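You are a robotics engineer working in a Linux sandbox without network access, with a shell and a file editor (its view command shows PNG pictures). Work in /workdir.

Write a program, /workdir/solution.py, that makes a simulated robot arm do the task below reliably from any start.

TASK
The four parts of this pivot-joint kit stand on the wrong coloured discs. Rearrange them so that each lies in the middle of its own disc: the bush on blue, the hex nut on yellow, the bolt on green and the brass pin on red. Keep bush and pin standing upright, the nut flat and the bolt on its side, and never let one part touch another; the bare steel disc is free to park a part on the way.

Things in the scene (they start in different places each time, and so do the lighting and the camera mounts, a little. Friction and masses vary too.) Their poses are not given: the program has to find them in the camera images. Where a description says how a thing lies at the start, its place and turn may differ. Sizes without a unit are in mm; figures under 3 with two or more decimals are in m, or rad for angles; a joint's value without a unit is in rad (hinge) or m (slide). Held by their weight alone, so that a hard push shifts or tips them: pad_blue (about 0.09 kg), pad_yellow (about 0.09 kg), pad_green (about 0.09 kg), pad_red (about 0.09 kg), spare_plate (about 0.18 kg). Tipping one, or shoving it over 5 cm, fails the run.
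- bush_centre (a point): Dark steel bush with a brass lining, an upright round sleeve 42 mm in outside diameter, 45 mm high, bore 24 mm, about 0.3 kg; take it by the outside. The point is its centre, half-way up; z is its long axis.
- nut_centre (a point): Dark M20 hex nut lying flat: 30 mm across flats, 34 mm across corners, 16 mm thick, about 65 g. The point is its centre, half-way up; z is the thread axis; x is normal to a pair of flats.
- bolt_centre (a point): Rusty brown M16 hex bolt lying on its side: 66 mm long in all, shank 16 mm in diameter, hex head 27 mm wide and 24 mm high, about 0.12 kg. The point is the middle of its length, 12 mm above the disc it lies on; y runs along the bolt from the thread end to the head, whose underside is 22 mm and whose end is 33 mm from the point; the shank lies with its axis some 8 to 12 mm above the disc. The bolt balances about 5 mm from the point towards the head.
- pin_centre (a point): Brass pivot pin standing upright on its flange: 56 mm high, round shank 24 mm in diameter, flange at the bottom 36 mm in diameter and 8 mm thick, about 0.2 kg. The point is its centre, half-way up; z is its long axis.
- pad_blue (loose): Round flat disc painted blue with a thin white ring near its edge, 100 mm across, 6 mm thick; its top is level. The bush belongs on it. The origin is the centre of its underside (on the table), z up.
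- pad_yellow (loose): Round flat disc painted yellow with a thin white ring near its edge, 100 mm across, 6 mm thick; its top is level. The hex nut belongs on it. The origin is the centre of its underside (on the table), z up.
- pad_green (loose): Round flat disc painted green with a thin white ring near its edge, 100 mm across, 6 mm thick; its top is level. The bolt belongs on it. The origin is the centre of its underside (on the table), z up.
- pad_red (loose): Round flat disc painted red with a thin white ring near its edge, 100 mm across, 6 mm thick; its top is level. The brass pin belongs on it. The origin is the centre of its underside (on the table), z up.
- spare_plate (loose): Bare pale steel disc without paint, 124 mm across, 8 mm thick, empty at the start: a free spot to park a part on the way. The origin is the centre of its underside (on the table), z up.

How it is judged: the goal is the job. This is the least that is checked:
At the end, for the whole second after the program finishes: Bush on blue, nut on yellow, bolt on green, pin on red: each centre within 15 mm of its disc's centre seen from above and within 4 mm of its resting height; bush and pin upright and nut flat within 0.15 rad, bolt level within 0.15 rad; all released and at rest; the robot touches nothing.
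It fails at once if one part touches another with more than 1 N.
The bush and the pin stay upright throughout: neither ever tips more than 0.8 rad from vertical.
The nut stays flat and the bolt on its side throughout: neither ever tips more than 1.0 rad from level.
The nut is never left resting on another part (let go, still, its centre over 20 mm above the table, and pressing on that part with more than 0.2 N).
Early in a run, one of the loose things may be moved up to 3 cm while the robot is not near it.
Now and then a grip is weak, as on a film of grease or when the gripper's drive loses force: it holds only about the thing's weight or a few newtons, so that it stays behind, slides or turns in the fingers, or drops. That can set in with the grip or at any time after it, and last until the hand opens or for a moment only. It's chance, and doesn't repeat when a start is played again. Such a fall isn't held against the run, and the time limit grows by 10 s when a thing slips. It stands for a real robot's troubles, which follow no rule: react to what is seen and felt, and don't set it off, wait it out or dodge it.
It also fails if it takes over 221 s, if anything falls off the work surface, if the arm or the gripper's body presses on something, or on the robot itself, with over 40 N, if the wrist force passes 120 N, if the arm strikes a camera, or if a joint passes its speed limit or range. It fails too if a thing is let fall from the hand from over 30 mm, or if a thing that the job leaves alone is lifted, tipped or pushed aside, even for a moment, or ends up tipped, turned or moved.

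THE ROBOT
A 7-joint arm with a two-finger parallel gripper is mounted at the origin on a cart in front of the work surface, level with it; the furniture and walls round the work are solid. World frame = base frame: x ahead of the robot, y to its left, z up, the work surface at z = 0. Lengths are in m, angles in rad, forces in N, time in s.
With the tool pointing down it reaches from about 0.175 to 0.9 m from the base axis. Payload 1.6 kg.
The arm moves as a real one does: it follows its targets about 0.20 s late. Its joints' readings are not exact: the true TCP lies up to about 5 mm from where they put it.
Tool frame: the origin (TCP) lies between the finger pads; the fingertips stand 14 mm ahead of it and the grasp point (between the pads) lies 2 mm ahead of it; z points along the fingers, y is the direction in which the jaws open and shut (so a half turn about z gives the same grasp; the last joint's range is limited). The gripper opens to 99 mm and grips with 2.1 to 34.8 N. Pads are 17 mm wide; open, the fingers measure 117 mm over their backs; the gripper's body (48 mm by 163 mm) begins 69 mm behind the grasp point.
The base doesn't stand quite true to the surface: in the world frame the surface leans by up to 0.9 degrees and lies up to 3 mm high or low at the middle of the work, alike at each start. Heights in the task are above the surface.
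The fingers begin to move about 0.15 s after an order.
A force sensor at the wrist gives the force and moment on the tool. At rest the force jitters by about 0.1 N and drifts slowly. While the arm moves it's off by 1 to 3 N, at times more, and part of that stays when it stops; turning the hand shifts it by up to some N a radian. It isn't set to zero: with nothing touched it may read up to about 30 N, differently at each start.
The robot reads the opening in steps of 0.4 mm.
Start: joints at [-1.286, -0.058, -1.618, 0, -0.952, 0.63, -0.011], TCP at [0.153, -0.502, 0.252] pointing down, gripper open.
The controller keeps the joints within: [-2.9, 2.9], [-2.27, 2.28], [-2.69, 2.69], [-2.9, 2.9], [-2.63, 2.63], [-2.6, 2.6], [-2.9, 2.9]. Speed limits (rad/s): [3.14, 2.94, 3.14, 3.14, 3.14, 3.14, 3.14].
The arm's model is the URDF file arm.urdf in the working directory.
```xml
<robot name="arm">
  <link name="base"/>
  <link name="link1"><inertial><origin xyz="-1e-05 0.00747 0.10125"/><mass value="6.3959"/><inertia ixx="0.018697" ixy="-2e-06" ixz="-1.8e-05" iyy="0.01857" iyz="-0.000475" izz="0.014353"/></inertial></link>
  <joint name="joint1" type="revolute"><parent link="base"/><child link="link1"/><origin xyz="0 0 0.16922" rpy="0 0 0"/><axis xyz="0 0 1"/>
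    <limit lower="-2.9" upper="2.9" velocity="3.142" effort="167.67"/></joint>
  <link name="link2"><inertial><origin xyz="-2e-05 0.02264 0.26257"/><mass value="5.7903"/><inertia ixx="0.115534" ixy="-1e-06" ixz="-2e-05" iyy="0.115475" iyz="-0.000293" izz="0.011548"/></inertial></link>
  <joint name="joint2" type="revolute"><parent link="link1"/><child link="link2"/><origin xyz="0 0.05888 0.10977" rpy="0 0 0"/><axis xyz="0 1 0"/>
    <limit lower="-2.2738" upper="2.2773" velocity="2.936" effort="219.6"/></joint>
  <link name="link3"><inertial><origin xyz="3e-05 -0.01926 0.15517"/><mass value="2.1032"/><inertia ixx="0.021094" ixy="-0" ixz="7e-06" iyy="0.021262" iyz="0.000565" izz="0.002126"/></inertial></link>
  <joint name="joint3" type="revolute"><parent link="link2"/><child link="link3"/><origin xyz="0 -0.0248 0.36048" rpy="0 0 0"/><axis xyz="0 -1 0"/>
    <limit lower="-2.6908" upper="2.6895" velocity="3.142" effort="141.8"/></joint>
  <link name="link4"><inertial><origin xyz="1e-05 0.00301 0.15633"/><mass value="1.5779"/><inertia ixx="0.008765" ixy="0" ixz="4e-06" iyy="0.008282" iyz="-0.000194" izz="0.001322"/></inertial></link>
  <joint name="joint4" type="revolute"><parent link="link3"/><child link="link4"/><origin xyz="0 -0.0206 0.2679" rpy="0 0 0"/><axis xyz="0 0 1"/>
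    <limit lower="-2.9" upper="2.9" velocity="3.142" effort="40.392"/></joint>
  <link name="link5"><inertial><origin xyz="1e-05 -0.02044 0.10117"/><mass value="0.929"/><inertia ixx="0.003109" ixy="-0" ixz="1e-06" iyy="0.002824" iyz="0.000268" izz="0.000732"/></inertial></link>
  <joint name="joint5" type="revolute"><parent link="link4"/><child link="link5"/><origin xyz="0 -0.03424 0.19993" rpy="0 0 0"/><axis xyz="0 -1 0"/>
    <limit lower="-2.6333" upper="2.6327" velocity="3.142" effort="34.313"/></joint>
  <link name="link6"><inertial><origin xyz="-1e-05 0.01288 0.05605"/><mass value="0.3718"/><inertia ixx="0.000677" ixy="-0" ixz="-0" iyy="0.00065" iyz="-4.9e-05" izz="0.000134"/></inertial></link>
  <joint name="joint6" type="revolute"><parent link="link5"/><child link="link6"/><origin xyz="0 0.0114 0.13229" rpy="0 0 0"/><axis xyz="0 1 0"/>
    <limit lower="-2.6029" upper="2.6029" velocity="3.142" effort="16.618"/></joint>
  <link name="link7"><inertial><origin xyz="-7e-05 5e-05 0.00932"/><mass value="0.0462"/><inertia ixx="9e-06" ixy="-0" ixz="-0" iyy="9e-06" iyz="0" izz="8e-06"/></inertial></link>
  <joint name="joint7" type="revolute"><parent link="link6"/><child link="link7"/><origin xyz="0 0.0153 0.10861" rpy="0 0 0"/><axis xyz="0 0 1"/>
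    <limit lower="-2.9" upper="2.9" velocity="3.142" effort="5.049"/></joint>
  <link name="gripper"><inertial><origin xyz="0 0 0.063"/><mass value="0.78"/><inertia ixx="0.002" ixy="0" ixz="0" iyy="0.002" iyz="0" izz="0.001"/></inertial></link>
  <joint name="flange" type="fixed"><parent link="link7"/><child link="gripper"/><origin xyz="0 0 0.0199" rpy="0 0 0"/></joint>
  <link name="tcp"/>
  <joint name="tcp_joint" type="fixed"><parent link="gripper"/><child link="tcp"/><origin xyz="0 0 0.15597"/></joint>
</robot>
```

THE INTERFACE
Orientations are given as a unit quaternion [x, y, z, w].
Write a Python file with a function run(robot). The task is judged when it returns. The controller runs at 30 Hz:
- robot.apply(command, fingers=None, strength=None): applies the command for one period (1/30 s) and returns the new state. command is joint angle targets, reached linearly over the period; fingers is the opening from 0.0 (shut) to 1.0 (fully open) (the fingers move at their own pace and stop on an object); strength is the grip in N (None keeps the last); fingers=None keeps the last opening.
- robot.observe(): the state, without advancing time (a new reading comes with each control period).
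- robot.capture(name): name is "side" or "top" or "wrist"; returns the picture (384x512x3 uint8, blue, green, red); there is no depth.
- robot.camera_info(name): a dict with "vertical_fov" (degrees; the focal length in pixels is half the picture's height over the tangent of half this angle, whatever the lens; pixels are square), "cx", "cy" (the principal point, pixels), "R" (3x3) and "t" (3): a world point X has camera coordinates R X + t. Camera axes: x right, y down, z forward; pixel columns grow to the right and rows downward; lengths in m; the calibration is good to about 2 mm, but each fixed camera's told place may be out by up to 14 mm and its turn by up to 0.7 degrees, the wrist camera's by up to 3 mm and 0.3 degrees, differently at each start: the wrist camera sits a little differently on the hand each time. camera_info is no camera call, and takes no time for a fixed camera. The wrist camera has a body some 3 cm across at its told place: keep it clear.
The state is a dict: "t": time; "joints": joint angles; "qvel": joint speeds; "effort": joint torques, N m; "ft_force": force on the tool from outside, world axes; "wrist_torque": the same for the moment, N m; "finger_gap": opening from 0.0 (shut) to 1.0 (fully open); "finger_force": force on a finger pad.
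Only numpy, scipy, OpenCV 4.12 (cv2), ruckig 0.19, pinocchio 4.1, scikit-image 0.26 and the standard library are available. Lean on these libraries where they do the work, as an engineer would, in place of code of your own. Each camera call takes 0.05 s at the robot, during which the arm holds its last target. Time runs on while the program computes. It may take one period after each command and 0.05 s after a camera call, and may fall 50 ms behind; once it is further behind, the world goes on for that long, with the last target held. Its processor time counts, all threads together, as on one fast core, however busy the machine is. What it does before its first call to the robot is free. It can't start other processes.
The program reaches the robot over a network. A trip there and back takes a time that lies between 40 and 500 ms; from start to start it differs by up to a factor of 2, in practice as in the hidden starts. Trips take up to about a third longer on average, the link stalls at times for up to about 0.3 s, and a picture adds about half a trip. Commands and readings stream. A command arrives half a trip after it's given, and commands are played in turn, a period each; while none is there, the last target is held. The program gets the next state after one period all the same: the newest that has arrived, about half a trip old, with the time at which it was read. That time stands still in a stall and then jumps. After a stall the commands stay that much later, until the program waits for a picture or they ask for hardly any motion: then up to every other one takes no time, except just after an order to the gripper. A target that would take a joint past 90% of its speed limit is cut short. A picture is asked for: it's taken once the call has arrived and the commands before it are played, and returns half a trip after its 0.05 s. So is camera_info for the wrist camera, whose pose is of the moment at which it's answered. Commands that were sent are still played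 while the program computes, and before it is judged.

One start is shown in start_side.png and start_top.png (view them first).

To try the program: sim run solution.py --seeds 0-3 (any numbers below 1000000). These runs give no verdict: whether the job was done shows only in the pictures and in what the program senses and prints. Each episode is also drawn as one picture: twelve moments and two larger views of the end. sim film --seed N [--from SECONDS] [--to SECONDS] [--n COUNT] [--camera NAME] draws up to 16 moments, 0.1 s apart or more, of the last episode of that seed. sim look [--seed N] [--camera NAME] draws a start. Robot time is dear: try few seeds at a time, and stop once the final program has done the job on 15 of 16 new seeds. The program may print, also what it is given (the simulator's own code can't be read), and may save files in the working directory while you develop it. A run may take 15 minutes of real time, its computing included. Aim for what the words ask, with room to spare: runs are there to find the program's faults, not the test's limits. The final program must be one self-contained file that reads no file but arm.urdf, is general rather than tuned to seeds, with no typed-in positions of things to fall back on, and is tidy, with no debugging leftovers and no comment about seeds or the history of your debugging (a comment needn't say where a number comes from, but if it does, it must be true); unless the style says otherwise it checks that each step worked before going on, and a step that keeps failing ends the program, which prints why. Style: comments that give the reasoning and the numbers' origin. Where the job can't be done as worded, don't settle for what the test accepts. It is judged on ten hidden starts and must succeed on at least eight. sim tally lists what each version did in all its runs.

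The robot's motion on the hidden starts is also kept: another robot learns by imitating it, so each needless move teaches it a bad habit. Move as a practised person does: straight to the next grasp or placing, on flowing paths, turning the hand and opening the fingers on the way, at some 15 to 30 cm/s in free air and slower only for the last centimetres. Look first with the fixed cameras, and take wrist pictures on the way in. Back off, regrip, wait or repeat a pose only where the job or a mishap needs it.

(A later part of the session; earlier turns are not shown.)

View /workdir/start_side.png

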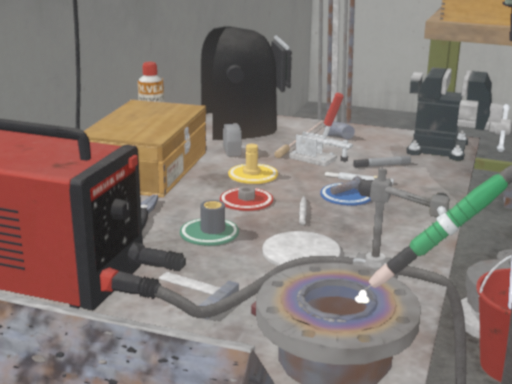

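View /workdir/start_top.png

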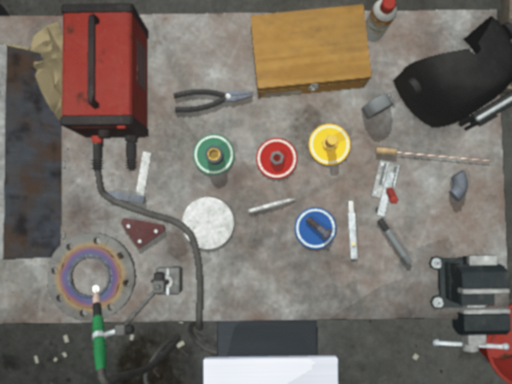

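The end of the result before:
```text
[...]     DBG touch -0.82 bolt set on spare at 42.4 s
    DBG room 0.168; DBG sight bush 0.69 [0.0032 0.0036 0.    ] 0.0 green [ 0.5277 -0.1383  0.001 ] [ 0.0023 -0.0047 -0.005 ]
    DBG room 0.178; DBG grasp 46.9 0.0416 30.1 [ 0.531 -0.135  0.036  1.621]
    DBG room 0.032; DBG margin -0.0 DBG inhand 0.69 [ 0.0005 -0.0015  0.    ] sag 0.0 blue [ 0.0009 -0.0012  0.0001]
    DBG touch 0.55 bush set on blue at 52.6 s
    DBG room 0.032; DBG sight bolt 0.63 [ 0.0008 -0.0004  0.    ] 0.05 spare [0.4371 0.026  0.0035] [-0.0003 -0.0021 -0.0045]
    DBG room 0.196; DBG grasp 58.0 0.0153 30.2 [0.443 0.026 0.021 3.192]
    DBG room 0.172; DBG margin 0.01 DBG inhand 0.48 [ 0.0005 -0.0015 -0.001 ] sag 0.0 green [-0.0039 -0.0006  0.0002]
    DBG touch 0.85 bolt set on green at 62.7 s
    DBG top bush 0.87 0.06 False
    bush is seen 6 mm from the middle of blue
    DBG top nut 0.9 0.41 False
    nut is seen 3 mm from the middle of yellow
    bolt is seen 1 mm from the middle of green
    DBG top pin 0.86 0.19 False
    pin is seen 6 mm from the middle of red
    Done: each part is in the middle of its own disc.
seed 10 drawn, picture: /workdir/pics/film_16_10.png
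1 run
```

View /workdir/pics/film_16_10.png

```bash
cd /workdir; cat -n solution.py | sed -n 1,420p
```

```bash
cd /workdir; cat -n solution.py | sed -n 420,785p
```

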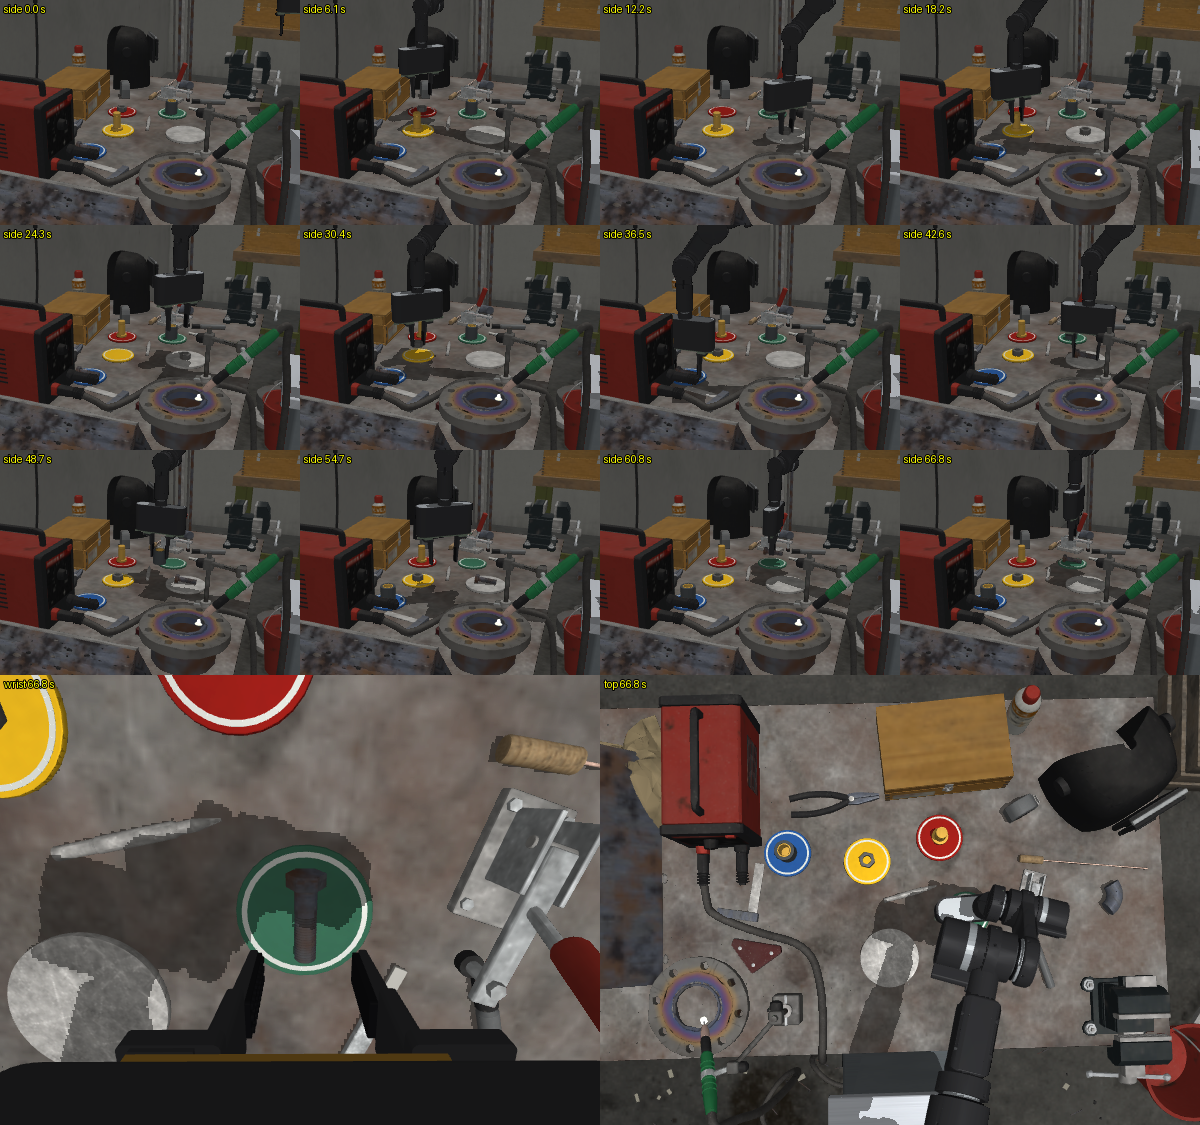

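```text
     1	"""Move the four parts of a pivot-joint kit onto their own coloured discs.
     2	
     3	The top camera gives the layout and so the order of the moves.  Its told pose can
     4	be 3 cm out at the table, and things may be shifted after it has looked, so each
     5	grasp and each placing is aimed from one wrist picture taken on the way in.
     6	The hand always points down; a hand pose is (x, y, z, yaw) of the TCP, yaw being
     7	the heading of tool x.  Units: m, rad, N, s.
     8	"""
     9	import itertools
    10	from collections import deque
    11	from dataclasses import dataclass
    12	from functools import cached_property
    13	
    14	import cv2
    15	import numpy as np
    16	import pinocchio
    17	import ruckig
    18	from scipy.optimize import least_squares, linear_sum_assignment
    19	
    20	cv2.setNumThreads(1)  # all threads' time is charged, so more of them gain nothing
    21	
    22	UP = np.array([0.0, 0.0, 1.0])
    23	
    24	
    25	class Failure(Exception):
    26	    """The job cannot go on; the message says why."""
    27	
    28	
    29	def heading(angle):
    30	    """Level unit vector(s) at this angle from world x."""
    31	    return np.stack([np.cos(angle), np.sin(angle), np.zeros_like(angle)], -1)
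    32	
    33	
    34	def turn(axis, angle):
    35	    return pinocchio.exp3(np.asarray(axis, float) * angle)
    36	
    37	
    38	def span(half, step):
    39	    """Values a step apart from -half to half, zero among them."""
    40	    n = int(round(half / step))
    41	    return np.arange(-n, n + 1) * step
    42	
    43	
    44	def apart(a, b):
    45	    """Distance seen from above."""
    46	    return float(np.linalg.norm(a[:2] - b[:2]))
    47	
    48	
    49	def lattice(xs, ys, zs=(0.0,)):
    50	    return np.stack(np.meshgrid(xs, ys, zs, indexing="ij"), -1).reshape(-1, 3)
    51	
    52	
    53	# ------------------------------------------------------------------ the things
    54	
    55	class Shape:
    56	    """The edges of a stack of coaxial prisms, as sample points with tangents.
    57	
    58	    prisms: (sides, corner radius, from, to); rings: (radius, height) of circles on
    59	    an upward face.  The stack is built along z, turned by `lie`, raised by `lift`.
    60	    """
    61	
    62	    def __init__(self, prisms=(), rings=(), lie=np.eye(3), lift=0.0):
    63	        rows, self.solids = [], []  # row: point, tangent, both faces' normals, sharp?
    64	        for sides, radius, low, high in prisms:
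    65	            angles = (np.arange(sides) + 0.5) * 2 * np.pi / sides
    66	            corners, faces = radius * heading(angles), heading(angles - np.pi / sides)
    67	            for i, face in enumerate(faces):
    68	                for u, (z, cap) in itertools.product((0.2, 0.5, 0.8) if sides == 6 else (0.5,),
    69	                                                     ((low, -UP), (high, UP))):
    70	                    point = u * corners[i] + (1 - u) * corners[i - 1] + z * UP
    71	                    rows.append((point, np.cross(UP, face), face, cap, True))
    72	                for z in np.arange(low + 0.002, high - 0.001, 0.003):
    73	                    rows.append((corners[i - 1] + z * UP, UP, face, faces[i - 1], sides == 6))
    74	            normals = np.vstack([faces, -UP, UP]) @ lie.T
    75	            levels = np.r_[np.full(sides, radius * np.cos(np.pi / sides)), -low, high]
    76	            self.solids.append((normals, levels + lift * normals[:, 2]))
    77	        for radius, z in rings:
    78	            for out in heading(np.arange(0, 2 * np.pi, 0.005 / radius)):
    79	                rows.append((radius * out + z * UP, np.cross(UP, out), UP, UP, True))
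    80	        *vectors, self.sharp = map(np.array, zip(*rows))
    81	        self.points, self.tangents, self.left, self.right = (v @ lie.T for v in vectors)
    82	        self.points[:, 2] += lift
    83	
    84	    def outline(self, eye):
    85	        """Points and tangents of the edges seen from `eye`, all in the shape's frame."""
    86	        rays = eye - self.points
    87	        left, right = (rays * self.left).sum(1) > 0, (rays * self.right).sum(1) > 0
    88	        keep = np.flatnonzero((left != right) | (left & self.sharp))
    89	        for normals, levels in self.solids if len(self.solids) > 1 else ():
    90	            # Drop points whose ray to the eye runs through a prism, shrunk by 0.2 mm
    91	            # so that it does not hide its own edges.
    92	            rate = rays[keep] @ normals.T + 1e-12
    93	            hit = (levels - 0.0002 - self.points[keep] @ normals.T) / rate
    94	            keep = keep[np.where(rate < 0, hit, 0).max(1) >= np.where(rate > 0, hit, 1).min(1)]
    95	        return self.points[keep], self.tangents[keep]
    96	
    97	
    98	@dataclass(eq=False)
    99	class Part:
   100	    name: str
   101	    home: str                  # the disc it belongs on
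   102	    shape: Shape
   103	    height: float
   104	    radius: float              # of its footprint
   105	    width: float               # between the pads
   106	    weight: float
   107	    tip_height: float          # of the fingertips over its underside when it is gripped
   108	    grip_step: float = 0.0     # angle between equally good grasps; 0 for a round part
   109	    period: float = 0.0        # angle after which it looks the same again
   110	    balance: float = 0.0       # from its middle to its centre of mass, along its yaw
   111	    length: float = 0.0        # between the pads, if it can also be taken by its ends
   112	    at: np.ndarray = None      # middle of its underside
   113	    yaw: float = 0.0
   114	    set_cleanly: bool = False  # it still sat as gripped when it was put down
   115	
   116	    @property
   117	    def tall(self):
   118	        return self.height > 2 * self.radius
   119	
   120	    def grasps(self, hand_yaw):
   121	        """The ways to take it within about half a turn of the hand."""
   122	        def yaws(first, step):
   123	            return first + step * round((hand_yaw - first) / step) + span(np.pi, step)
   124	
   125	        across = yaws(self.yaw, self.grip_step) if self.grip_step else yaws(hand_yaw, np.pi / 12)
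   126	        by_ends = yaws(self.yaw + np.pi / 2, np.pi) if self.length else ()
   127	        middle = self.at + (self.tip_height + FINGERTIP) * UP
   128	        return ([Grasp(np.r_[middle + self.balance * heading(self.yaw), yaw], self.width) for yaw in across]
   129	                + [Grasp(np.r_[middle, yaw], self.length) for yaw in by_ends])
   130	
   131	
   132	@dataclass(eq=False)
   133	class Grasp:
   134	    pose: np.ndarray
   135	    width: float
   136	
   137	    def fingertips(self):
   138	        """Middles of the two open fingers, which are 9 mm thick."""
   139	        return self.pose[:3] + np.outer((1, -1), heading(self.pose[3] + np.pi / 2)) * (self.width / 2 + PLAY + 0.0045)
   140	
   141	
   142	@dataclass(eq=False)
   143	class Disc:
   144	    name: str
   145	    from_top: np.ndarray     # centre of its upper face according to the top camera
   146	    at: np.ndarray           # best estimate of the same
   147	    measured: bool = False   # by the wrist camera
   148	
   149	    def __post_init__(self):
   150	        self.radius, self.thickness = (SPARE_RADIUS, SPARE_TOP) if self.name == "spare" else (PAD_RADIUS, PAD_TOP)
   151	
   152	
   153	def kit():
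   154	    """The parts, with the sizes and weights of the task's description.
   155	
   156	    Bush and pin are held by their top 25 mm or so, above the centre of mass, so they
   157	    hang upright even in a weak grip.  Nut and bolt are held as low as is safe: the
   158	    pads must reach below the bolt's axis.  The bolt rests on head and thread end, its
   159	    axis sloping from 12 to 8 mm; its yaw points to the head, the nut's to a corner.
   160	    The bush's lining, the nut's bore and the bolt's chamfers were fitted to wrist pictures.
   161	    """
   162	    bolt_lie, nut_lie = turn((0, 1, 0), np.pi / 2 - 0.06), turn(UP, np.pi / 2)
   163	    bush = Shape([(24, 0.021, 0, 0.045)], [(0.0145, 0.045)])
   164	    nut = Shape([(6, 0.0172, 0, 0.016)], [(0.0094, 0.016)], nut_lie)
   165	    bolt = Shape([(12, 0.0078, -0.0325, 0.023), (6, 0.0135, 0.023, 0.032)], (), bolt_lie, 0.0105)
   166	    pin = Shape([(24, 0.018, 0, 0.008), (24, 0.012, 0.008, 0.056)])
   167	    return [Part("bush", "blue", bush, 0.045, 0.021, 0.042, 2.9, 0.021),
   168	            Part("nut", "yellow", nut, 0.016, 0.017, 0.030, 0.64, 0.0045, np.pi / 3, np.pi / 3),
   169	            Part("bolt", "green", bolt, 0.024, 0.035, 0.016, 1.2, 0.004, np.pi, 2 * np.pi, 0.005, 0.066),
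   170	            Part("pin", "red", pin, 0.056, 0.018, 0.024, 2.0, 0.030)]
   171	
   172	
   173	HUES = {"blue": 108, "yellow": 27, "green": 75, "red": 0}  # OpenCV's scale, 0..180
   174	PAD_TOP, PAD_RADIUS, SPARE_TOP, SPARE_RADIUS = 0.006, 0.050, 0.008, 0.062
   175	RING_RADIUS = 0.04385  # middle of the white ring, measured in wrist pictures from two heights
   176	PAD_SHAPE = Shape(rings=[(RING_RADIUS - 0.002, 0), (RING_RADIUS + 0.002, 0), (PAD_RADIUS, 0)])
   177	SPARE_SHAPE = Shape(rings=[(SPARE_RADIUS, 0)])
   178	FINGERTIP, FULL_OPENING = 0.014, 0.099
   179	PLAY = 0.013  # between each open pad and the part: three times the wrist camera's worst error
   180	
   181	
   182	# ---------------------------------------------------------------------- seeing
   183	
   184	class Picture:
   185	    """An image with the pinhole model of the camera that took it."""
   186	
   187	    def __init__(self, image, info):
   188	        self.image = image
   189	        self.R, self.t = np.asarray(info["R"]), np.asarray(info["t"])
   190	        self.eye = -self.R.T @ self.t
   191	        self.focal = float(image.shape[0] / 2 / np.tan(np.radians(info["vertical_fov"]) / 2))
   192	        self.centre = np.float32([info["cx"], info["cy"]])
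   193	
   194	    def project(self, points):
   195	        return self._pixels(np.float32(points @ self.R.T + self.t))
   196	
   197	    def _pixels(self, local):
   198	        return local[..., :2] * (self.focal / local[..., 2:]) + self.centre
   199	
   200	    def shows(self, point, border):
   201	        pixel = self.project(point)
   202	        return bool(np.all(pixel > border) and np.all(pixel < np.array(self.image.shape[1::-1]) - border))
   203	
   204	    def plan_view(self, centre, half, step):
   205	        """The image laid flat on the level plane through `centre`, and its pixels' places."""
   206	        axis = span(half, step)
   207	        places = (centre + lattice(axis, axis)).reshape(len(axis), len(axis), 3)
   208	        return cv2.remap(self.image, self.project(places), None, cv2.INTER_LINEAR), places
   209	
   210	    @cached_property
   211	    def edges(self):
   212	        """Sharp and blurred field of edge directions, as (cos, sin) of twice the angle.
   213	
   214	        Logarithms and a local normalisation make an edge count the same in light and
   215	        shade; brightness is played down against colour, as shadows change little else.
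   216	        """
   217	        log = cv2.LUT(self.image, np.log(np.arange(256, dtype=np.float32) + 20))
   218	        log = cv2.GaussianBlur(cv2.transform(log, np.eye(3) - 0.18), (0, 0), 0.6)
   219	        gx, gy = (cv2.Scharr(log, -1, i, 1 - i, scale=1 / 32) for i in (1, 0))
   220	        xx, yy, xy = (cv2.transform(v, np.ones((1, 3))) for v in (gx * gx, gy * gy, gx * gy))
   221	        scale = cv2.dilate(xx + yy, np.ones((3, 3))) + 0.03 ** 2  # fainter is noise or texture
   222	        sharp = cv2.merge([(xx - yy) / scale, 2 * xy / scale])
   223	        return sharp, cv2.GaussianBlur(sharp, (0, 0), 1.0)
   224	
   225	    def match(self, shape, origin, offsets, rotations, rough=False):
   226	        """Try the shape at every offset and rotation: (best score, place, rotation's index).
   227	
   228	        The score is 1 if an edge runs along the whole outline and about 0 on clutter.
   229	        """
   230	        shifts, best = np.float32(offsets @ self.R.T)[:, None], (-np.inf, origin, 0)
   231	        for i, rotation in enumerate(rotations):
   232	            points, tangents = shape.outline((self.eye - origin) @ rotation)
   233	            points = points @ rotation.T + origin
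   234	            along = self.project(points + 0.001 * tangents @ rotation.T) - self.project(points)
   235	            wanted = -heading(2 * np.arctan2(along[:, 1], along[:, 0]))[:, :2]
   236	            pixels = self._pixels(np.float32(points @ self.R.T + self.t) + shifts)
   237	            found = cv2.remap(self.edges[rough], pixels, None, cv2.INTER_LINEAR)
   238	            scores = found.reshape(len(offsets), -1) @ wanted.ravel() / len(points)
   239	            if scores.max() > best[0]:
   240	                best = float(scores.max()), origin + offsets[scores.argmax()], i
   241	        return best
   242	
   243	    def locate(self, shape, guess, reach, yaws=(0.0,)):
   244	        """Find a shape standing within `reach` of `guess`, at its height: (score, place, yaw)."""
   245	        wide, fine = span(reach, 0.002), span(0.002, 0.0004)
   246	        _, place, i = self.match(shape, guess, lattice(wide, wide), [turn(UP, a) for a in yaws], True)
   247	        yaws = yaws[i] + span(0.1, 0.02) if len(yaws) > 1 else yaws
   248	        score, place, i = self.match(shape, place, lattice(fine, fine), [turn(UP, a) for a in yaws])
   249	        return score, place, yaws[i]
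   250	
   251	
   252	def find_part(picture, part, guess, reach, swing=np.pi):
   253	    """Like Picture.locate, trying turns of up to `swing` from the part's last known yaw."""
   254	    return picture.locate(part.shape, guess, reach, part.yaw + span(min(swing, part.period / 2), 0.13))
   255	
   256	
   257	def find_in_hand(picture, part, as_gripped, hand_yaw, yaw):
   258	    """Where a held part is: (score, middle of its underside, how far its lowest point has sunk).
   259	
   260	    The pads leave it free to slide down and to swing about the line through them.  As the
   261	    fingers hide some of it, such a pose is believed only if it fits clearly better.
   262	    """
   263	    hand = turn(UP, hand_yaw).T
   264	    pivot = np.array([part.balance, 0, (part.tip_height + part.height) / 2])
   265	    # The pads have centred it, which shows up the error of the camera's mount, up to 4 mm.
   266	    near = lattice(span(0.0025, 0.0005), span(0.0045, 0.0005), (-0.002, -0.001, 0.0)) @ hand
   267	    score, at, _ = picture.match(part.shape, as_gripped, near, [turn(UP, yaw)])
   268	    fits = [(score + 0.1, score, at, 0.0)]
   269	    slides = lattice(span(0.002, 0.001), (0.0,), -np.arange(0, part.height - part.tip_height, 0.001)) @ hand
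   270	    for swing in span(0.7, 0.05):
   271	        rotation = turn(hand[1], swing) @ turn(UP, yaw)
   272	        score, moved, _ = picture.match(part.shape, at + (turn(UP, yaw) - rotation) @ pivot, slides, [rotation])
   273	        sag = at[2] - moved[2] - (part.shape.points @ rotation[2]).min()
   274	        # Let go askew, a tall part rights itself over its foot, a flat one under the pads.
   275	        fits.append((score, score, moved if part.tall else at, sag))
   276	    print("DBG margin", round(max(f[0] for f in fits[1:]) - fits[0][1], 2), end=" ")
   277	    return max(fits, key=lambda fit: fit[0])[1:]
   278	
   279	
   280	def spot_disc(picture, name, centre, reach):
   281	    """Find a disc by its colour, which must fill a band inside its edge and stop outside."""
   282	    step = 0.004
   283	    shape, height, inner, outer = ((SPARE_SHAPE, SPARE_TOP, (0.0, 0.060), (0.065, 0.076)) if name == "spare" else
   284	                                   (PAD_SHAPE, PAD_TOP, (0.026, 0.041), (0.054, 0.064)))
   285	    view, places = picture.plan_view(np.r_[centre[:2], height], reach + outer[1], step)
   286	    x, y = np.meshgrid(span(outer[1], step), span(outer[1], step))
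   287	    if name == "spare":
   288	        likeness = view.min(2) / np.float32(255)
   289	    else:
   290	        hue, saturation, value = cv2.split(np.float32(cv2.cvtColor(view, cv2.COLOR_BGR2HSV)))
   291	        likeness = np.float32((abs((hue - HUES[name] + 90) % 180 - 90) < 12) & (saturation > 70) & (value > 50))
   292	
   293	    def mean_over(band, sector=True):
   294	        mask = np.float32((np.hypot(x, y) >= band[0]) & (np.hypot(x, y) < band[1]) & sector)
   295	        return cv2.filter2D(likeness, -1, mask / mask.sum())
   296	
   297	    # Taking the worst quarter of the surroundings rules out the ends of larger things.
   298	    around = np.max([mean_over(outer, s) for s in (x > abs(y), -x > abs(y), y > abs(x), -y > abs(x))], 0)
   299	    scores = (mean_over(inner) - around) * (np.linalg.norm(places[..., :2] - centre[:2], axis=2) <= reach)
   300	    return float(scores.max()), picture.locate(shape, places.reshape(-1, 3)[scores.argmax()], step / 2)[1]
   301	
   302	
   303	def measure_disc(picture, name, guess, reach):
   304	    """Centre of a disc's upper face from a wrist picture, or None if it is not seen.
   305	
   306	    A circle is fitted to the white ring (or the steel rim).  Its apparent size gives
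   307	    the range, and so the height as the arm itself will find it, whatever the errors
   308	    of the joint readings and the lean of the table.
   309	    """
   310	    across = span(0.0044, 0.0002)
   311	    if name == "spare":
   312	        shape, radius, pattern = SPARE_SHAPE, SPARE_RADIUS, -np.sign(across) * (abs(across) < 0.0013)
   313	    else:
   314	        shape, radius, pattern = PAD_SHAPE, RING_RADIUS, 1.0 * (abs(across) < 0.0021)
   315	    _, centre, _ = picture.locate(shape, guess, reach)
   316	    spokes, radii = heading(np.linspace(0, 2 * np.pi, 120, endpoint=False)), radius + span(0.009, 0.0002)
   317	    pixels = picture.project(centre + spokes[:, None] * radii[:, None])
   318	    whiteness = np.log(cv2.remap(picture.image, pixels, None, cv2.INTER_LINEAR).min(2) + 60.0)
   319	    response = cv2.filter2D(whiteness, -1, (pattern - pattern.mean())[None], borderType=cv2.BORDER_REPLICATE)
   320	    points = spokes[:, :2] * radii[response.argmax(1), None]
   321	    circle = np.array([0, 0, radius])
   322	    for scatter in (0.001, 0.0002):  # robust, as fingers and parts hide some of the circle
   323	        fit = least_squares(lambda c: np.linalg.norm(points - c[:2], axis=1) - c[2], circle,
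   324	                            loss="cauchy", f_scale=scatter, x_scale=0.001, gtol=None, xtol=1e-4)
   325	        circle = fit.x
   326	    centre = picture.eye + (centre + np.r_[circle[:2], 0] - picture.eye) * radius / circle[2]
   327	    # Table and joint errors together stay under 15 mm in height.
   328	    return centre if np.mean(abs(fit.fun) < 0.0004) > 0.33 and abs(centre[2] - PAD_TOP) < 0.015 else None
   329	
   330	
   331	def chroma(image):
   332	    image = np.float32(image) + 10
   333	    return image / image.sum(2, keepdims=True)
   334	
   335	
   336	def sketch(name, paint, yaw):
   337	    """How a part on painted ground looks to the top camera, at 2 mm a pixel."""
   338	    steel, brass = (100, 100, 100), (90, 190, 230)
   339	    canvas = np.full((78, 78, 3), paint, np.uint8)  # drawn at 1 mm a pixel
   340	    circles = {"bush": [(21, steel), (13, brass)], "nut": [(16, steel), (9, paint)], "pin": [(18, brass)]}
   341	    for radius, colour in circles.get(name, ()):
   342	        cv2.circle(canvas, (39, 39), radius, colour, -1)
   343	    if name == "bolt":
   344	        half = np.array([(-33, 8), (22, 8), (22, 13), (33, 13)])
   345	        corners = np.vstack([half, half[::-1] * (1, -1)]) @ turn(UP, yaw)[:2, :2].T
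   346	        cv2.fillPoly(canvas, [np.int32(np.round(corners[:, ::-1] + 39))], steel)
   347	    return cv2.GaussianBlur(cv2.resize(canvas, (39, 39), interpolation=cv2.INTER_AREA), (0, 0), 1.0)
   348	
   349	
   350	def likeness_from_above(picture, part, centre):
   351	    """Best fit of a part's sketch on the disc at `centre`: (misfit, place, yaw).
   352	
   353	    The misfit is 0 for a perfect match and 1 for one no better than the bare disc.
   354	    """
   355	    view, places = picture.plan_view(centre + part.height / 2 * UP, 0.068, 0.002)
   356	    radius = np.linalg.norm((places - centre)[..., :2], axis=2)
   357	    paint = np.median(view[(radius > 0.028) & (radius < 0.038)], 0).tolist()
   358	    inside = np.linalg.norm(picture.project(places) - picture.project(centre), axis=2)
   359	    view[inside > 0.039 * picture.focal / (picture.eye[2] - centre[2])] = paint  # over white ring and table
   360	    view, fits = chroma(view), []
   361	    bare = np.sum((view - view[0, 0]) ** 2) + 1e-6
   362	    for yaw in np.arange(24) * np.pi / 12 if part.name == "bolt" else (0.0,):
   363	        misfit = cv2.matchTemplate(view, chroma(sketch(part.name, paint, yaw)), cv2.TM_SQDIFF)
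   364	        place = places[19:-19, 19:-19].reshape(-1, 3)[misfit.argmin()]
   365	        fits.append((misfit.min() / bare, np.r_[place[:2], centre[2]], yaw))
   366	    return min(fits, key=lambda fit: fit[0])
   367	
   368	
   369	def identify(picture, parts, discs):
   370	    """Set the parts' rough poses from the top picture; returns the disc each stands on."""
   371	    fits = [[likeness_from_above(picture, part, discs[name].at) for name in HUES] for part in parts]
   372	    standing = {}
   373	    for i, j in zip(*linear_sum_assignment(np.log([[fit[0] for fit in row] for row in fits]))):
   374	        part = parts[i]
   375	        _, part.at, part.yaw = fits[i][j]
   376	        part.yaw = find_part(picture, part, part.at, 0.004, 0.13 if part.name == "bolt" else np.pi)[2]
   377	        standing[part] = list(HUES)[j]
   378	    return standing
   379	
   380	
   381	class Clutter:
   382	    """Where the bulky things on the bench stand, such as the welder and the tool box.
   383	
   384	    One picture gives no heights, so whatever is dark or coloured and over 55 mm wide is
   385	    taken to be tall.  Tall things lean away from the middle of the top picture, so
   386	    the edge they show to the work is that of their foot.
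   387	    """
   388	    STEP = 0.0025
   389	
   390	    def __init__(self, picture, discs):
   391	        middle = np.mean([disc.at for disc in discs], 0)
   392	        view, places = picture.plan_view(middle, 0.45, self.STEP)
   393	        _, saturation, value = cv2.split(cv2.cvtColor(view, cv2.COLOR_BGR2HSV))
   394	        self.corner = places[0, 0, :2]
   395	        bench = np.ones(value.shape, np.uint8)
   396	        for disc in discs:
   397	            cv2.circle(bench, self._cells(disc.at)[::-1].tolist(), round(0.056 / self.STEP), 0, -1)
   398	        sure, likely = (bench * cv2.morphologyEx(np.uint8((saturation > 90) | (value < dark * np.median(value))),
   399	                                                 cv2.MORPH_CLOSE, np.ones((3, 3))) for dark in (0.45, 0.68))
   400	        bulky = cv2.morphologyEx(sure, cv2.MORPH_OPEN, np.ones((23, 23)))
   401	        for _ in range(16):  # add up to 4 cm of adjoining dark grey, which alone might be shadow
   402	            bulky = cv2.dilate(bulky, np.ones((3, 3))) & likely
   403	        bulky = cv2.morphologyEx(bulky, cv2.MORPH_OPEN, np.ones((15, 15)))  # but not low plugs and cables
   404	        outside, inside = (cv2.distanceTransform(mask, cv2.DIST_L2, 5) for mask in (1 - bulky, bulky))
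   405	        self.distance = (outside - inside) * self.STEP
   406	
   407	    def _cells(self, points):
   408	        return np.round((points[..., :2] - self.corner) / self.STEP).astype(int)
   409	
   410	    def room(self, points):
   411	        """Level distance from each point to the nearest bulky thing; negative inside one."""
   412	        cells = np.clip(self._cells(points), 0, len(self.distance) - 1)
   413	        return self.distance[cells[..., 0], cells[..., 1]]
   414	
   415	
   416	# ---------------------------------------------------------------------- moving
   417	
   418	PERIOD = 1 / 30
   419	LAG = 7  # periods: the arm follows 0.2 s late, and one more to be still
   420	# Limits of speed, acceleration and jerk.  The low jerk makes each last centimetre slow.
```

```text
   420	# Limits of speed, acceleration and jerk.  The low jerk makes each last centimetre slow.
   421	FREE, LADEN, LANDING = (0.28, 0.7, 3.0), (0.22, 0.55, 2.2), (0.07, 0.2, 0.6)
   422	VERTICAL, TURNING = (0.20, 0.6, 2.2), (1.5, 3.5, 14.0)
   423	GRIP = 30.0   # N: ten times the heaviest part's weight, and steel comes to no harm
   424	BUMP = 18.0   # N: well above the sensor's errors in motion, well below the 40 N allowed
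   425	
   426	
   427	class Mishap(Exception):
   428	    """A step went wrong in a way that is worth another try."""
   429	
   430	
   431	def ramp(distance, limits):
   432	    """Share of a rest-to-rest move that is done after each period."""
   433	    if abs(distance) < 1e-5:
   434	        return np.ones(1)
   435	    request, motion = ruckig.InputParameter(1), ruckig.Trajectory(1)
   436	    request.current_position, request.target_position = [0.0], [abs(distance)]
   437	    request.max_velocity, request.max_acceleration, request.max_jerk = ([x] for x in limits)
   438	    ruckig.Ruckig(1).calculate(request, motion)
   439	    times = np.linspace(0, motion.duration, int(motion.duration / PERIOD) + 2)[1:]
   440	    return np.array([motion.at_time(t)[0][0] for t in times]) / abs(distance)
   441	
   442	
   443	def bowed(start, goal, bow, share):
   444	    """Level positions on a line from start to goal that is bowed to the left by `bow`."""
   445	    chord, share = goal[:2] - start[:2], share[:, None]
   446	    left = np.array([-chord[1], chord[0]]) / max(np.linalg.norm(chord), 1e-9)
   447	    return start[:2] + share * chord + 4 * share * (1 - share) * bow * left
   448	
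   449	
   450	def arc(start, goal, top=0.0, leave=0.0, enter=0.0, bow=0.0, across=FREE, down=VERTICAL):
   451	    """Hand poses of one flowing move, made of a rise, a crossing and a descent that overlap.
   452	
   453	    The crossing and the turn of the hand begin as the rise passes height `leave` and
   454	    are over when the descent passes height `enter`.
   455	    """
   456	    top = max(top, start[2], goal[2])
   457	    rise, sink = ramp(top - start[2], VERTICAL), ramp(top - goal[2], down)
   458	    length = np.hypot(np.linalg.norm(goal[:2] - start[:2]), 2.3 * bow)  # near enough for a parabola
   459	    cross = max(ramp(length, across), ramp(goal[3] - start[3], TURNING), key=len)
   460	    cross_at = int(np.sum(start[2] + rise * (top - start[2]) < leave))
   461	    sink_lead = int(np.sum(top - sink * (top - goal[2]) > enter))
   462	    sink_at = max(len(rise) - 1, cross_at + len(cross) - sink_lead)
   463	    count = max(sink_at + len(sink), cross_at + len(cross))
   464	    rise, cross, sink = (np.r_[np.zeros(at), share, np.ones(count - at - len(share))]
   465	                         for share, at in ((rise, 0), (cross, cross_at), (sink, sink_at)))
   466	    return np.c_[bowed(start, goal, bow, cross),
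   467	                 start[2] + rise * (top - start[2]) - sink * (top - goal[2]),
   468	                 start[3] + cross * (goal[3] - start[3])]
   469	
   470	
   471	class Arm:
   472	    """Streams hand poses to the robot and keeps its latest readings."""
   473	
   474	    # Joints 2, 3, 5 and 6 all pitch in one plane, one more than needed: 6 stays as it is.
   475	    MOVING = [0, 1, 2, 3, 4, 6]
   476	
   477	    def __init__(self, robot):
   478	        self.robot = robot
   479	        self.model = pinocchio.buildModelFromUrdf("arm.urdf")
   480	        self.data, self.frame = self.model.createData(), self.model.getFrameId("tcp")
   481	        self.state = robot.observe()
   482	        self.forces = deque([np.array(self.state["ft_force"])], maxlen=LAG)
   483	        self.joints = np.array(self.state["joints"])
   484	        self.opening = self.ordered = FULL_OPENING
   485	        tool = self.tool(self.joints)
   486	        self.pose = np.r_[tool.translation, np.arctan2(tool.rotation[1, 0], tool.rotation[0, 0])]
   487	        # Asking for the wrist camera's pose costs a network trip, so ask once and keep its mount.
   488	        self.lens = robot.camera_info("wrist")
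   489	        self.mount = (pinocchio.SE3(np.array(self.lens["R"]), np.array(self.lens["t"])) * tool).inverse()
   490	
   491	    def tool(self, joints):
   492	        pinocchio.framesForwardKinematics(self.model, self.data, np.asarray(joints))
   493	        return self.data.oMf[self.frame].copy()
   494	
   495	    @property
   496	    def reported(self):
   497	        """Where the TCP was at the latest reading, which trails the commands."""
   498	        return self.tool(self.state["joints"]).translation.copy()
   499	
   500	    @property
   501	    def gap(self):
   502	        return self.state["finger_gap"] * FULL_OPENING
   503	
   504	    def hides(self, point, eye):
   505	        """Whether a link (up to 9 cm from the line of the joints) may cover a disc at `point`."""
   506	        self.tool(self.joints)
   507	        joints = np.array([frame.translation for frame in self.data.oMi])
   508	        links = np.linspace(joints[:-1], joints[1:], 10).reshape(-1, 3)
   509	        sight = (eye - point) / np.linalg.norm(eye - point)
   510	        return np.linalg.norm(np.cross(links - point, sight), axis=1).min() < 0.09 + PAD_RADIUS
   511	
   512	    def force(self, readings=LAG):
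   513	        return np.mean(list(self.forces)[-readings:], 0)
   514	
   515	    def step(self, pose):
   516	        """Command a pose for one period.  It is near the last, so two Newton steps suffice."""
   517	        wanted = turn(UP, pose[3]) @ np.diag([1.0, -1.0, -1.0])
   518	        for _ in range(2):
   519	            tool = self.tool(self.joints)
   520	            error = np.r_[pose[:3] - tool.translation, pinocchio.log3(wanted @ tool.rotation.T)]
   521	            jacobian = pinocchio.computeFrameJacobian(self.model, self.data, self.joints, self.frame,
   522	                                                      pinocchio.LOCAL_WORLD_ALIGNED)
   523	            self.joints[self.MOVING] += np.linalg.solve(jacobian[:, self.MOVING], error)
   524	        if np.linalg.norm(error[:3]) > 0.002 or np.any(abs(self.joints) > self.model.upperPositionLimit - 0.02):
   525	            raise Failure(f"the hand cannot reach {pose.round(3)}")
   526	        self.pose = pose.copy()
   527	        order = {} if self.opening == self.ordered else {"fingers": self.opening / FULL_OPENING, "strength": GRIP}
   528	        self.ordered = self.opening
   529	        self.state = self.robot.apply(self.joints.copy(), **order)
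   530	        self.forces.append(np.array(self.state["ft_force"]))
   531	
   532	    def wait(self, periods, until=lambda: False):
   533	        """Hold still for so many periods or until the condition holds; says whether it does."""
   534	        for _ in range(periods):
   535	            if until():
   536	                return True
   537	            self.step(self.pose)
   538	        return until()
   539	
   540	    def follow(self, path, opening=None, abort=lambda: False):
   541	        """Play a path, easing the fingers to `opening` on the way.  False if aborted."""
   542	        first = self.opening
   543	        for i, pose in enumerate(path):
   544	            if opening is not None:  # narrow them only late, when clear of the part just left
   545	                window = (0.0, 0.5) if opening > first else (0.6, 0.9)
   546	                self.opening = np.interp((i + 1) / len(path), window, (first, opening))
   547	            self.step(pose)
   548	            # The sensor's zero wanders as the hand turns, so look for a sudden change;
   549	            # a downward one is only a load being taken up or a pressure let off.
   550	            jump = self.force(2) - self.forces[0]
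   551	            if i and np.linalg.norm(np.maximum(jump, (-np.inf, -np.inf, 0))) > BUMP:
   552	                # The commands have run on past the contact: take them back to just before it.
   553	                hit = np.linalg.norm(path[:i, :3] - self.reported, axis=1).argmin()
   554	                for back in path[max(hit - 2, 0):i][::-1]:
   555	                    self.step(back)
   556	                raise Mishap("the hand bumped into something")
   557	            if abort():
   558	                for k in i + np.cumsum(np.linspace(1, 0, 10)):  # brake along the path in 1/3 s
   559	                    self.step(np.array([np.interp(k, np.arange(len(path)), column) for column in path.T]))
   560	                return False
   561	        return True
   562	
   563	    def move_fingers(self, opening):
   564	        """At 0.1 m/s, well under their own pace, so that the pad that touches first does not knock."""
   565	        steps = int(abs(opening - self.opening) / (0.1 * PERIOD)) + 2
   566	        for self.opening in np.linspace(self.opening, opening, steps)[1:]:
   567	            self.step(self.pose)
   568	
   569	    def arriving(self):
   570	        """Whether a picture asked for now finds the arm at rest.
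   571	
   572	        It is taken a network trip after the latest reading: time enough for the last 4 mm.
   573	        """
   574	        return (np.linalg.norm(self.reported - self.pose[:3]) < 0.004
   575	                and abs(self.state["joints"][6] - self.joints[6]) < 0.02)
   576	
   577	    def look(self, camera="wrist"):
   578	        if camera != "wrist":
   579	            return Picture(self.robot.capture(camera), self.robot.camera_info(camera))
   580	        self.wait(60, self.arriving)
   581	        image = self.robot.capture(camera)
   582	        self.state = self.robot.observe()  # tells where the arm came to rest
   583	        stale = np.linalg.norm(self.reported - self.pose[:3]) > 0.0015  # the link has stalled
   584	        view = (self.tool(self.joints if stale else self.state["joints"]) * self.mount).inverse()
   585	        return Picture(image, {**self.lens, "R": view.rotation, "t": view.translation})
   586	
   587	
   588	# --------------------------------------------------------------------- the job
   589	
   590	HOVER = 0.105       # TCP height of the empty hand: its tips clear a pin on a disc by 25 mm
   591	ALOFT = 0.17        # TCP height at which the gripper's body clears the welder (about 0.18 high) by 5 cm
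   592	LIFT = 0.038        # low, in case of a drop, yet the tips clear a part that stays behind
   593	POISE = 0.030       # of the part over its disc for the picture: more than it can slide and stay held
   594	CREEP = 0.005       # m/s: a touch is reported up to 0.7 s late, so this presses 3.5 mm at most
   595	SEEN = 0.38         # outline score: parts in plain view gave 0.45 and more, wrong fits 0.35 at most
   596	SEEN_IN_HAND = 0.27  # the fingers hide some of the outline: held parts gave 0.35 and more
   597	CENTRED = 0.008     # about half the 15 mm allowed; a part further out is placed again
   598	TRIES = 4
   599	# Outline from above, in tool x and y, of the gripper's body, the wrist and the wrist camera.
   600	HAND = np.vstack([lattice((-0.024, 0.0, 0.024), span(0.082, 0.0205)), lattice((-0.04, 0.04), (-0.02, 0.02)),
   601	                  lattice((-0.09, -0.065), (-0.02, 0.02))])
   602	
   603	
   604	class Job:
   605	    def __init__(self, robot):
   606	        self.parts = kit()
   607	        self.arm = Arm(robot)
   608	        top = self.arm.look("top")
   609	        middle = top.eye - top.R[2] * top.eye[2] / top.R[2, 2]  # where its axis meets the table
   610	        self.discs = {}
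   611	        for name in (*HUES, "spare"):
   612	            score, at = spot_disc(top, name, middle, 0.42)
   613	            if score < (0.15 if name == "spare" else 0.4):  # half of what a disc in plain view scores
   614	                raise Failure(f"the top camera does not show the {name} disc")
   615	            self.discs[name] = Disc(name, at, at)
   616	        self.on = identify(top, self.parts, self.discs)  # part -> disc's name; None once dropped
   617	        self.clutter = Clutter(top, self.discs.values())
   618	        self.top_error = np.zeros(3)
   619	        self.held = None  # the latest Grasp
   620	
   621	    def run(self):
   622	        for part, name in self.best_order():
   623	            self.transfer(part, self.discs[name])
   624	        for _ in range(TRIES):
   625	            self.arm.follow(arc(self.arm.pose, np.r_[self.arm.pose[:2], HOVER, self.arm.pose[3]]))
   626	            doubtful = self.unconfirmed()
   627	            if not any([self.transfer(part, self.discs[part.home]) for part in doubtful]):
   628	                return
   629	        raise Failure("the parts do not stay in the middle of their discs")
   630	
   631	    # --- planning
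   632	
   633	    def best_order(self):
   634	        """The (part, disc) moves with the least travel, parking only when no home is free."""
   635	        def orders(on):
   636	            astray = [p for p in self.parts if on[p] != p.home]
   637	            if not astray:
   638	                yield []
   639	            moves = [(p, p.home) for p in astray if p.home not in on.values()] or [(p, "spare") for p in astray]
   640	            for part, name in moves:
   641	                for rest in orders({**on, part: name}):
   642	                    yield [(part, name)] + rest
   643	
   644	        def cost(order):
   645	            on, here, total = dict(self.on), self.arm.pose[:3], 0.0
   646	            for part, name in order:
   647	                source, target = self.discs[on[part]].at, self.discs[name].at
   648	                total += np.linalg.norm(source - here) + np.linalg.norm(target - source)
   649	                total += 0.3 * part.tall  # rather handle twice what cannot topple
   650	                on[part], here = name, target
   651	            return total
   652	
   653	        return min(orders(self.on), key=cost)
   654	
   655	    def room(self, places, yaws):
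   656	        """Distance from the hand to the bulky clutter at each place (last axis of `yaws`)."""
   657	        yaws = yaws[..., None]
   658	        outline = HAND[:, :1] * heading(yaws) + HAND[:, 1:2] * heading(yaws - np.pi / 2)
   659	        return self.clutter.room(outline[..., :2] + places[:, None, :2] - self.top_error[:2]).min(-1)
   660	
   661	    def turning_cost(self, start, goal, yaws):
   662	        """Cost, in rad of turning, of going from pose `start` to `goal` for each final yaw."""
   663	        share = np.linspace(0.9 if start[2] > ALOFT else 0.125, 1, 8)  # from aloft it comes down late
   664	        room = self.room(bowed(start, goal, 0.0, share), start[3] + (yaws[:, None] - start[3]) * share)
   665	        lack = np.maximum(0, 0.035 - room)  # enough for a thing shifted by 3 cm
   666	        cramped = 30 * lack + 3000 * lack ** 2
   667	        wrist = abs(np.pi + np.arctan2(goal[1], goal[0]) - yaws)  # joint 7, whose range ends at 2.9
   668	        return abs(yaws - start[3]) + cramped.max(1) + cramped[:, -1] + 0.1 * wrist ** 2 + 1000 * (wrist > 2.7)
   669	
   670	    def best_placing(self, start, disc):
   671	        """(Cost, yaw) of the best hand yaw to arrive over a disc with."""
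   672	        yaws = start[3] + span(np.pi / 2, np.pi / 12)
   673	        return min(zip(self.turning_cost(start, disc.at, yaws), yaws))
   674	
   675	    def best_grasp(self, part, disc):
   676	        """The grasp with the least turning, before and after, that keeps clear of everything."""
   677	        def cost(grasp):
   678	            def overlap(centre, radius):
   679	                return max(0, radius - min(apart(tip, centre) for tip in tips))
   680	
   681	            tips = grasp.fingertips()
   682	            return (self.turning_cost(self.arm.pose, grasp.pose, grasp.pose[3:])[0]
   683	                    + 1.1 * self.best_placing(grasp.pose, disc)[0]  # rather turn with the hand empty
   684	                    + 3.0 * (grasp.width > part.width)  # by the ends only if there is no room across
   685	                    # Round a dropped part, a finger might meet another part or the rim of a disc.
   686	                    + sum(500 * overlap(p.at, p.radius + 0.018) for p in self.parts if p is not part)
   687	                    + sum(100 * overlap(d.at, d.radius + 0.008) for d in self.discs.values()
   688	                          if d.at[2] > part.at[2] + part.tip_height))
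   689	
   690	        return min(part.grasps(self.arm.pose[3]), key=cost)
   691	
   692	    def best_route(self, part, goal):
   693	        """Bow and lift of the carry: low and round the other parts, so that a drop hits none.
   694	
   695	        Only where there is no way round does it go over them.
   696	        """
   697	        start, share = self.arm.pose, np.linspace(0, 1, 21)
   698	        others = [p for p in self.parts if p is not part]
   699	        field = cv2.convexHull(np.float32([1000 * disc.at[:2] for disc in self.discs.values()]))
   700	        own = max(part.radius, self.held.width / 2 + 0.018)  # with the fingers
   701	        for bow in sorted(span(0.08, 0.01), key=abs):
   702	            route = bowed(start, goal, bow, share)
   703	            if any(np.linalg.norm(route - p.at[:2], axis=1).min() < own + p.radius + 0.018 for p in others):
   704	                continue
   705	            # Tools and cables lie all round the discs, so a detour stays among them.
   706	            if bow == 0 or (cv2.pointPolygonTest(field, (1000 * route[10]).tolist(), True) > -30
   707	                            and self.room(route, start[3] + share * (goal[3] - start[3])).min() > 0.015):
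   708	                return bow, LIFT
   709	        return 0.0, LIFT + max(p.height for p in others)
   710	
   711	    def checked(self, path):
   712	        """A knock is felt too late to stop in time, so refuse a path that runs into the clutter."""
   713	        room = self.room(path, path[:, 3])[path[:, 2] < ALOFT]
   714	        print("DBG room", room.min(initial=1).round(3), end="; ")
   715	        if np.any(room < -0.005):  # more than the blur of its outline
   716	            raise Failure("there is no room for the hand beside the clutter")
   717	        return path
   718	
   719	    # --- looking
   720	
   721	    def measure(self, picture, disc):
   722	        """Update a disc from a wrist picture, and with it all that only the top camera has seen."""
   723	        # Search as far as it may have been shifted, plus the top camera's error at first.
   724	        at = measure_disc(picture, disc.name, disc.at, 0.04 if disc.measured else 0.064)
   725	        if at is None:
   726	            return False
   727	        before = {name: d.at for name, d in self.discs.items()}
   728	        disc.at, disc.measured = at, True
   729	        self.top_error = np.median([d.at - d.from_top for d in self.discs.values() if d.measured], 0)
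   730	        for other in self.discs.values():
   731	            if not other.measured:
   732	                other.at = other.from_top + self.top_error
   733	        for part, name in self.on.items():
   734	            if name:
   735	                part.at = part.at + self.discs[name].at - before[name]
   736	        return True
   737	
   738	    def nearest_disc(self, point):
   739	        return min(self.discs.values(), key=lambda d: apart(d.at, point) - d.radius)
   740	
   741	    def ground(self, point, margin=0.0):
   742	        """The point let down onto the disc within `margin` of it, or else onto the table."""
   743	        disc = self.nearest_disc(point)
   744	        return np.r_[point[:2], disc.at[2] - disc.thickness * (apart(disc.at, point) > disc.radius + margin)]
   745	
   746	    def sight(self, picture, part, reach):
   747	        """Update a part from a wrist picture: on its disc if it is there, else within `reach`."""
   748	        disc = self.discs.get(self.on[part]) or self.nearest_disc(part.at)
   749	        score = 0.0
   750	        if self.measure(picture, disc) and self.on[part]:
   751	            score, at, yaw = find_part(picture, part, disc.at, 0.04, 0.55)
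   752	        for other in self.discs.values():  # a second disc tells a shifted one from a camera error
   753	            if not other.measured and picture.shows(other.at, 40):
   754	                self.measure(picture, other)
   755	        if score < SEEN:
   756	            _, at, _ = find_part(picture, part, np.r_[part.at[:2], disc.at[2] - 0.003], reach)
   757	            score, at, yaw = find_part(picture, part, self.ground(at), 0.006)
   758	        print("DBG sight", part.name, round(score, 2), (at - disc.at).round(4), round(yaw, 2), disc.name, disc.at.round(4), (disc.at-disc.from_top).round(4))
   759	        if score >= SEEN:
   760	            part.at, part.yaw = at, yaw
   761	        return score >= SEEN
   762	
   763	    def unconfirmed(self):
   764	        """The parts that need another visit, judged by wrist and top camera without moving."""
   765	        wrist, top, doubtful = self.arm.look(), self.arm.look("top"), []
   766	        for part in self.parts:
   767	            disc, offset = self.discs[part.home], None
   768	            if wrist.shows(part.at, 40) and self.measure(wrist, disc):
   769	                score, at, _ = find_part(wrist, part, disc.at, 0.036, 0.13)
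   770	                offset = apart(at, disc.at) if score > SEEN else None
   771	            if offset is None:  # disc and part share the top camera's error
   772	                contrast, centre = spot_disc(top, disc.name, disc.at, 0.08)
   773	                misfit, at, _ = likeness_from_above(top, part, centre)
   774	                print("DBG top", part.name, round(contrast, 2), round(misfit, 2), self.arm.hides(disc.at, top.eye))
   775	                offset = apart(at, centre) if contrast > 0.6 and misfit < 0.5 else None  # true fits gave under 0.5
   776	            if offset is not None and offset < CENTRED:
   777	                print(f"{part.name} is seen {1000 * offset:.0f} mm from the middle of {disc.name}")
   778	            elif part.set_cleanly and self.arm.hides(disc.at, top.eye) and apart(part.at, self.arm.pose) > disc.radius:
   779	                print(f"{part.name} is hidden by the arm, but was aimed at the middle of {disc.name} and felt to land")
   780	            else:
   781	                doubtful.append(part)
   782	        return doubtful
   783	
   784	    # --- handling
   785
```

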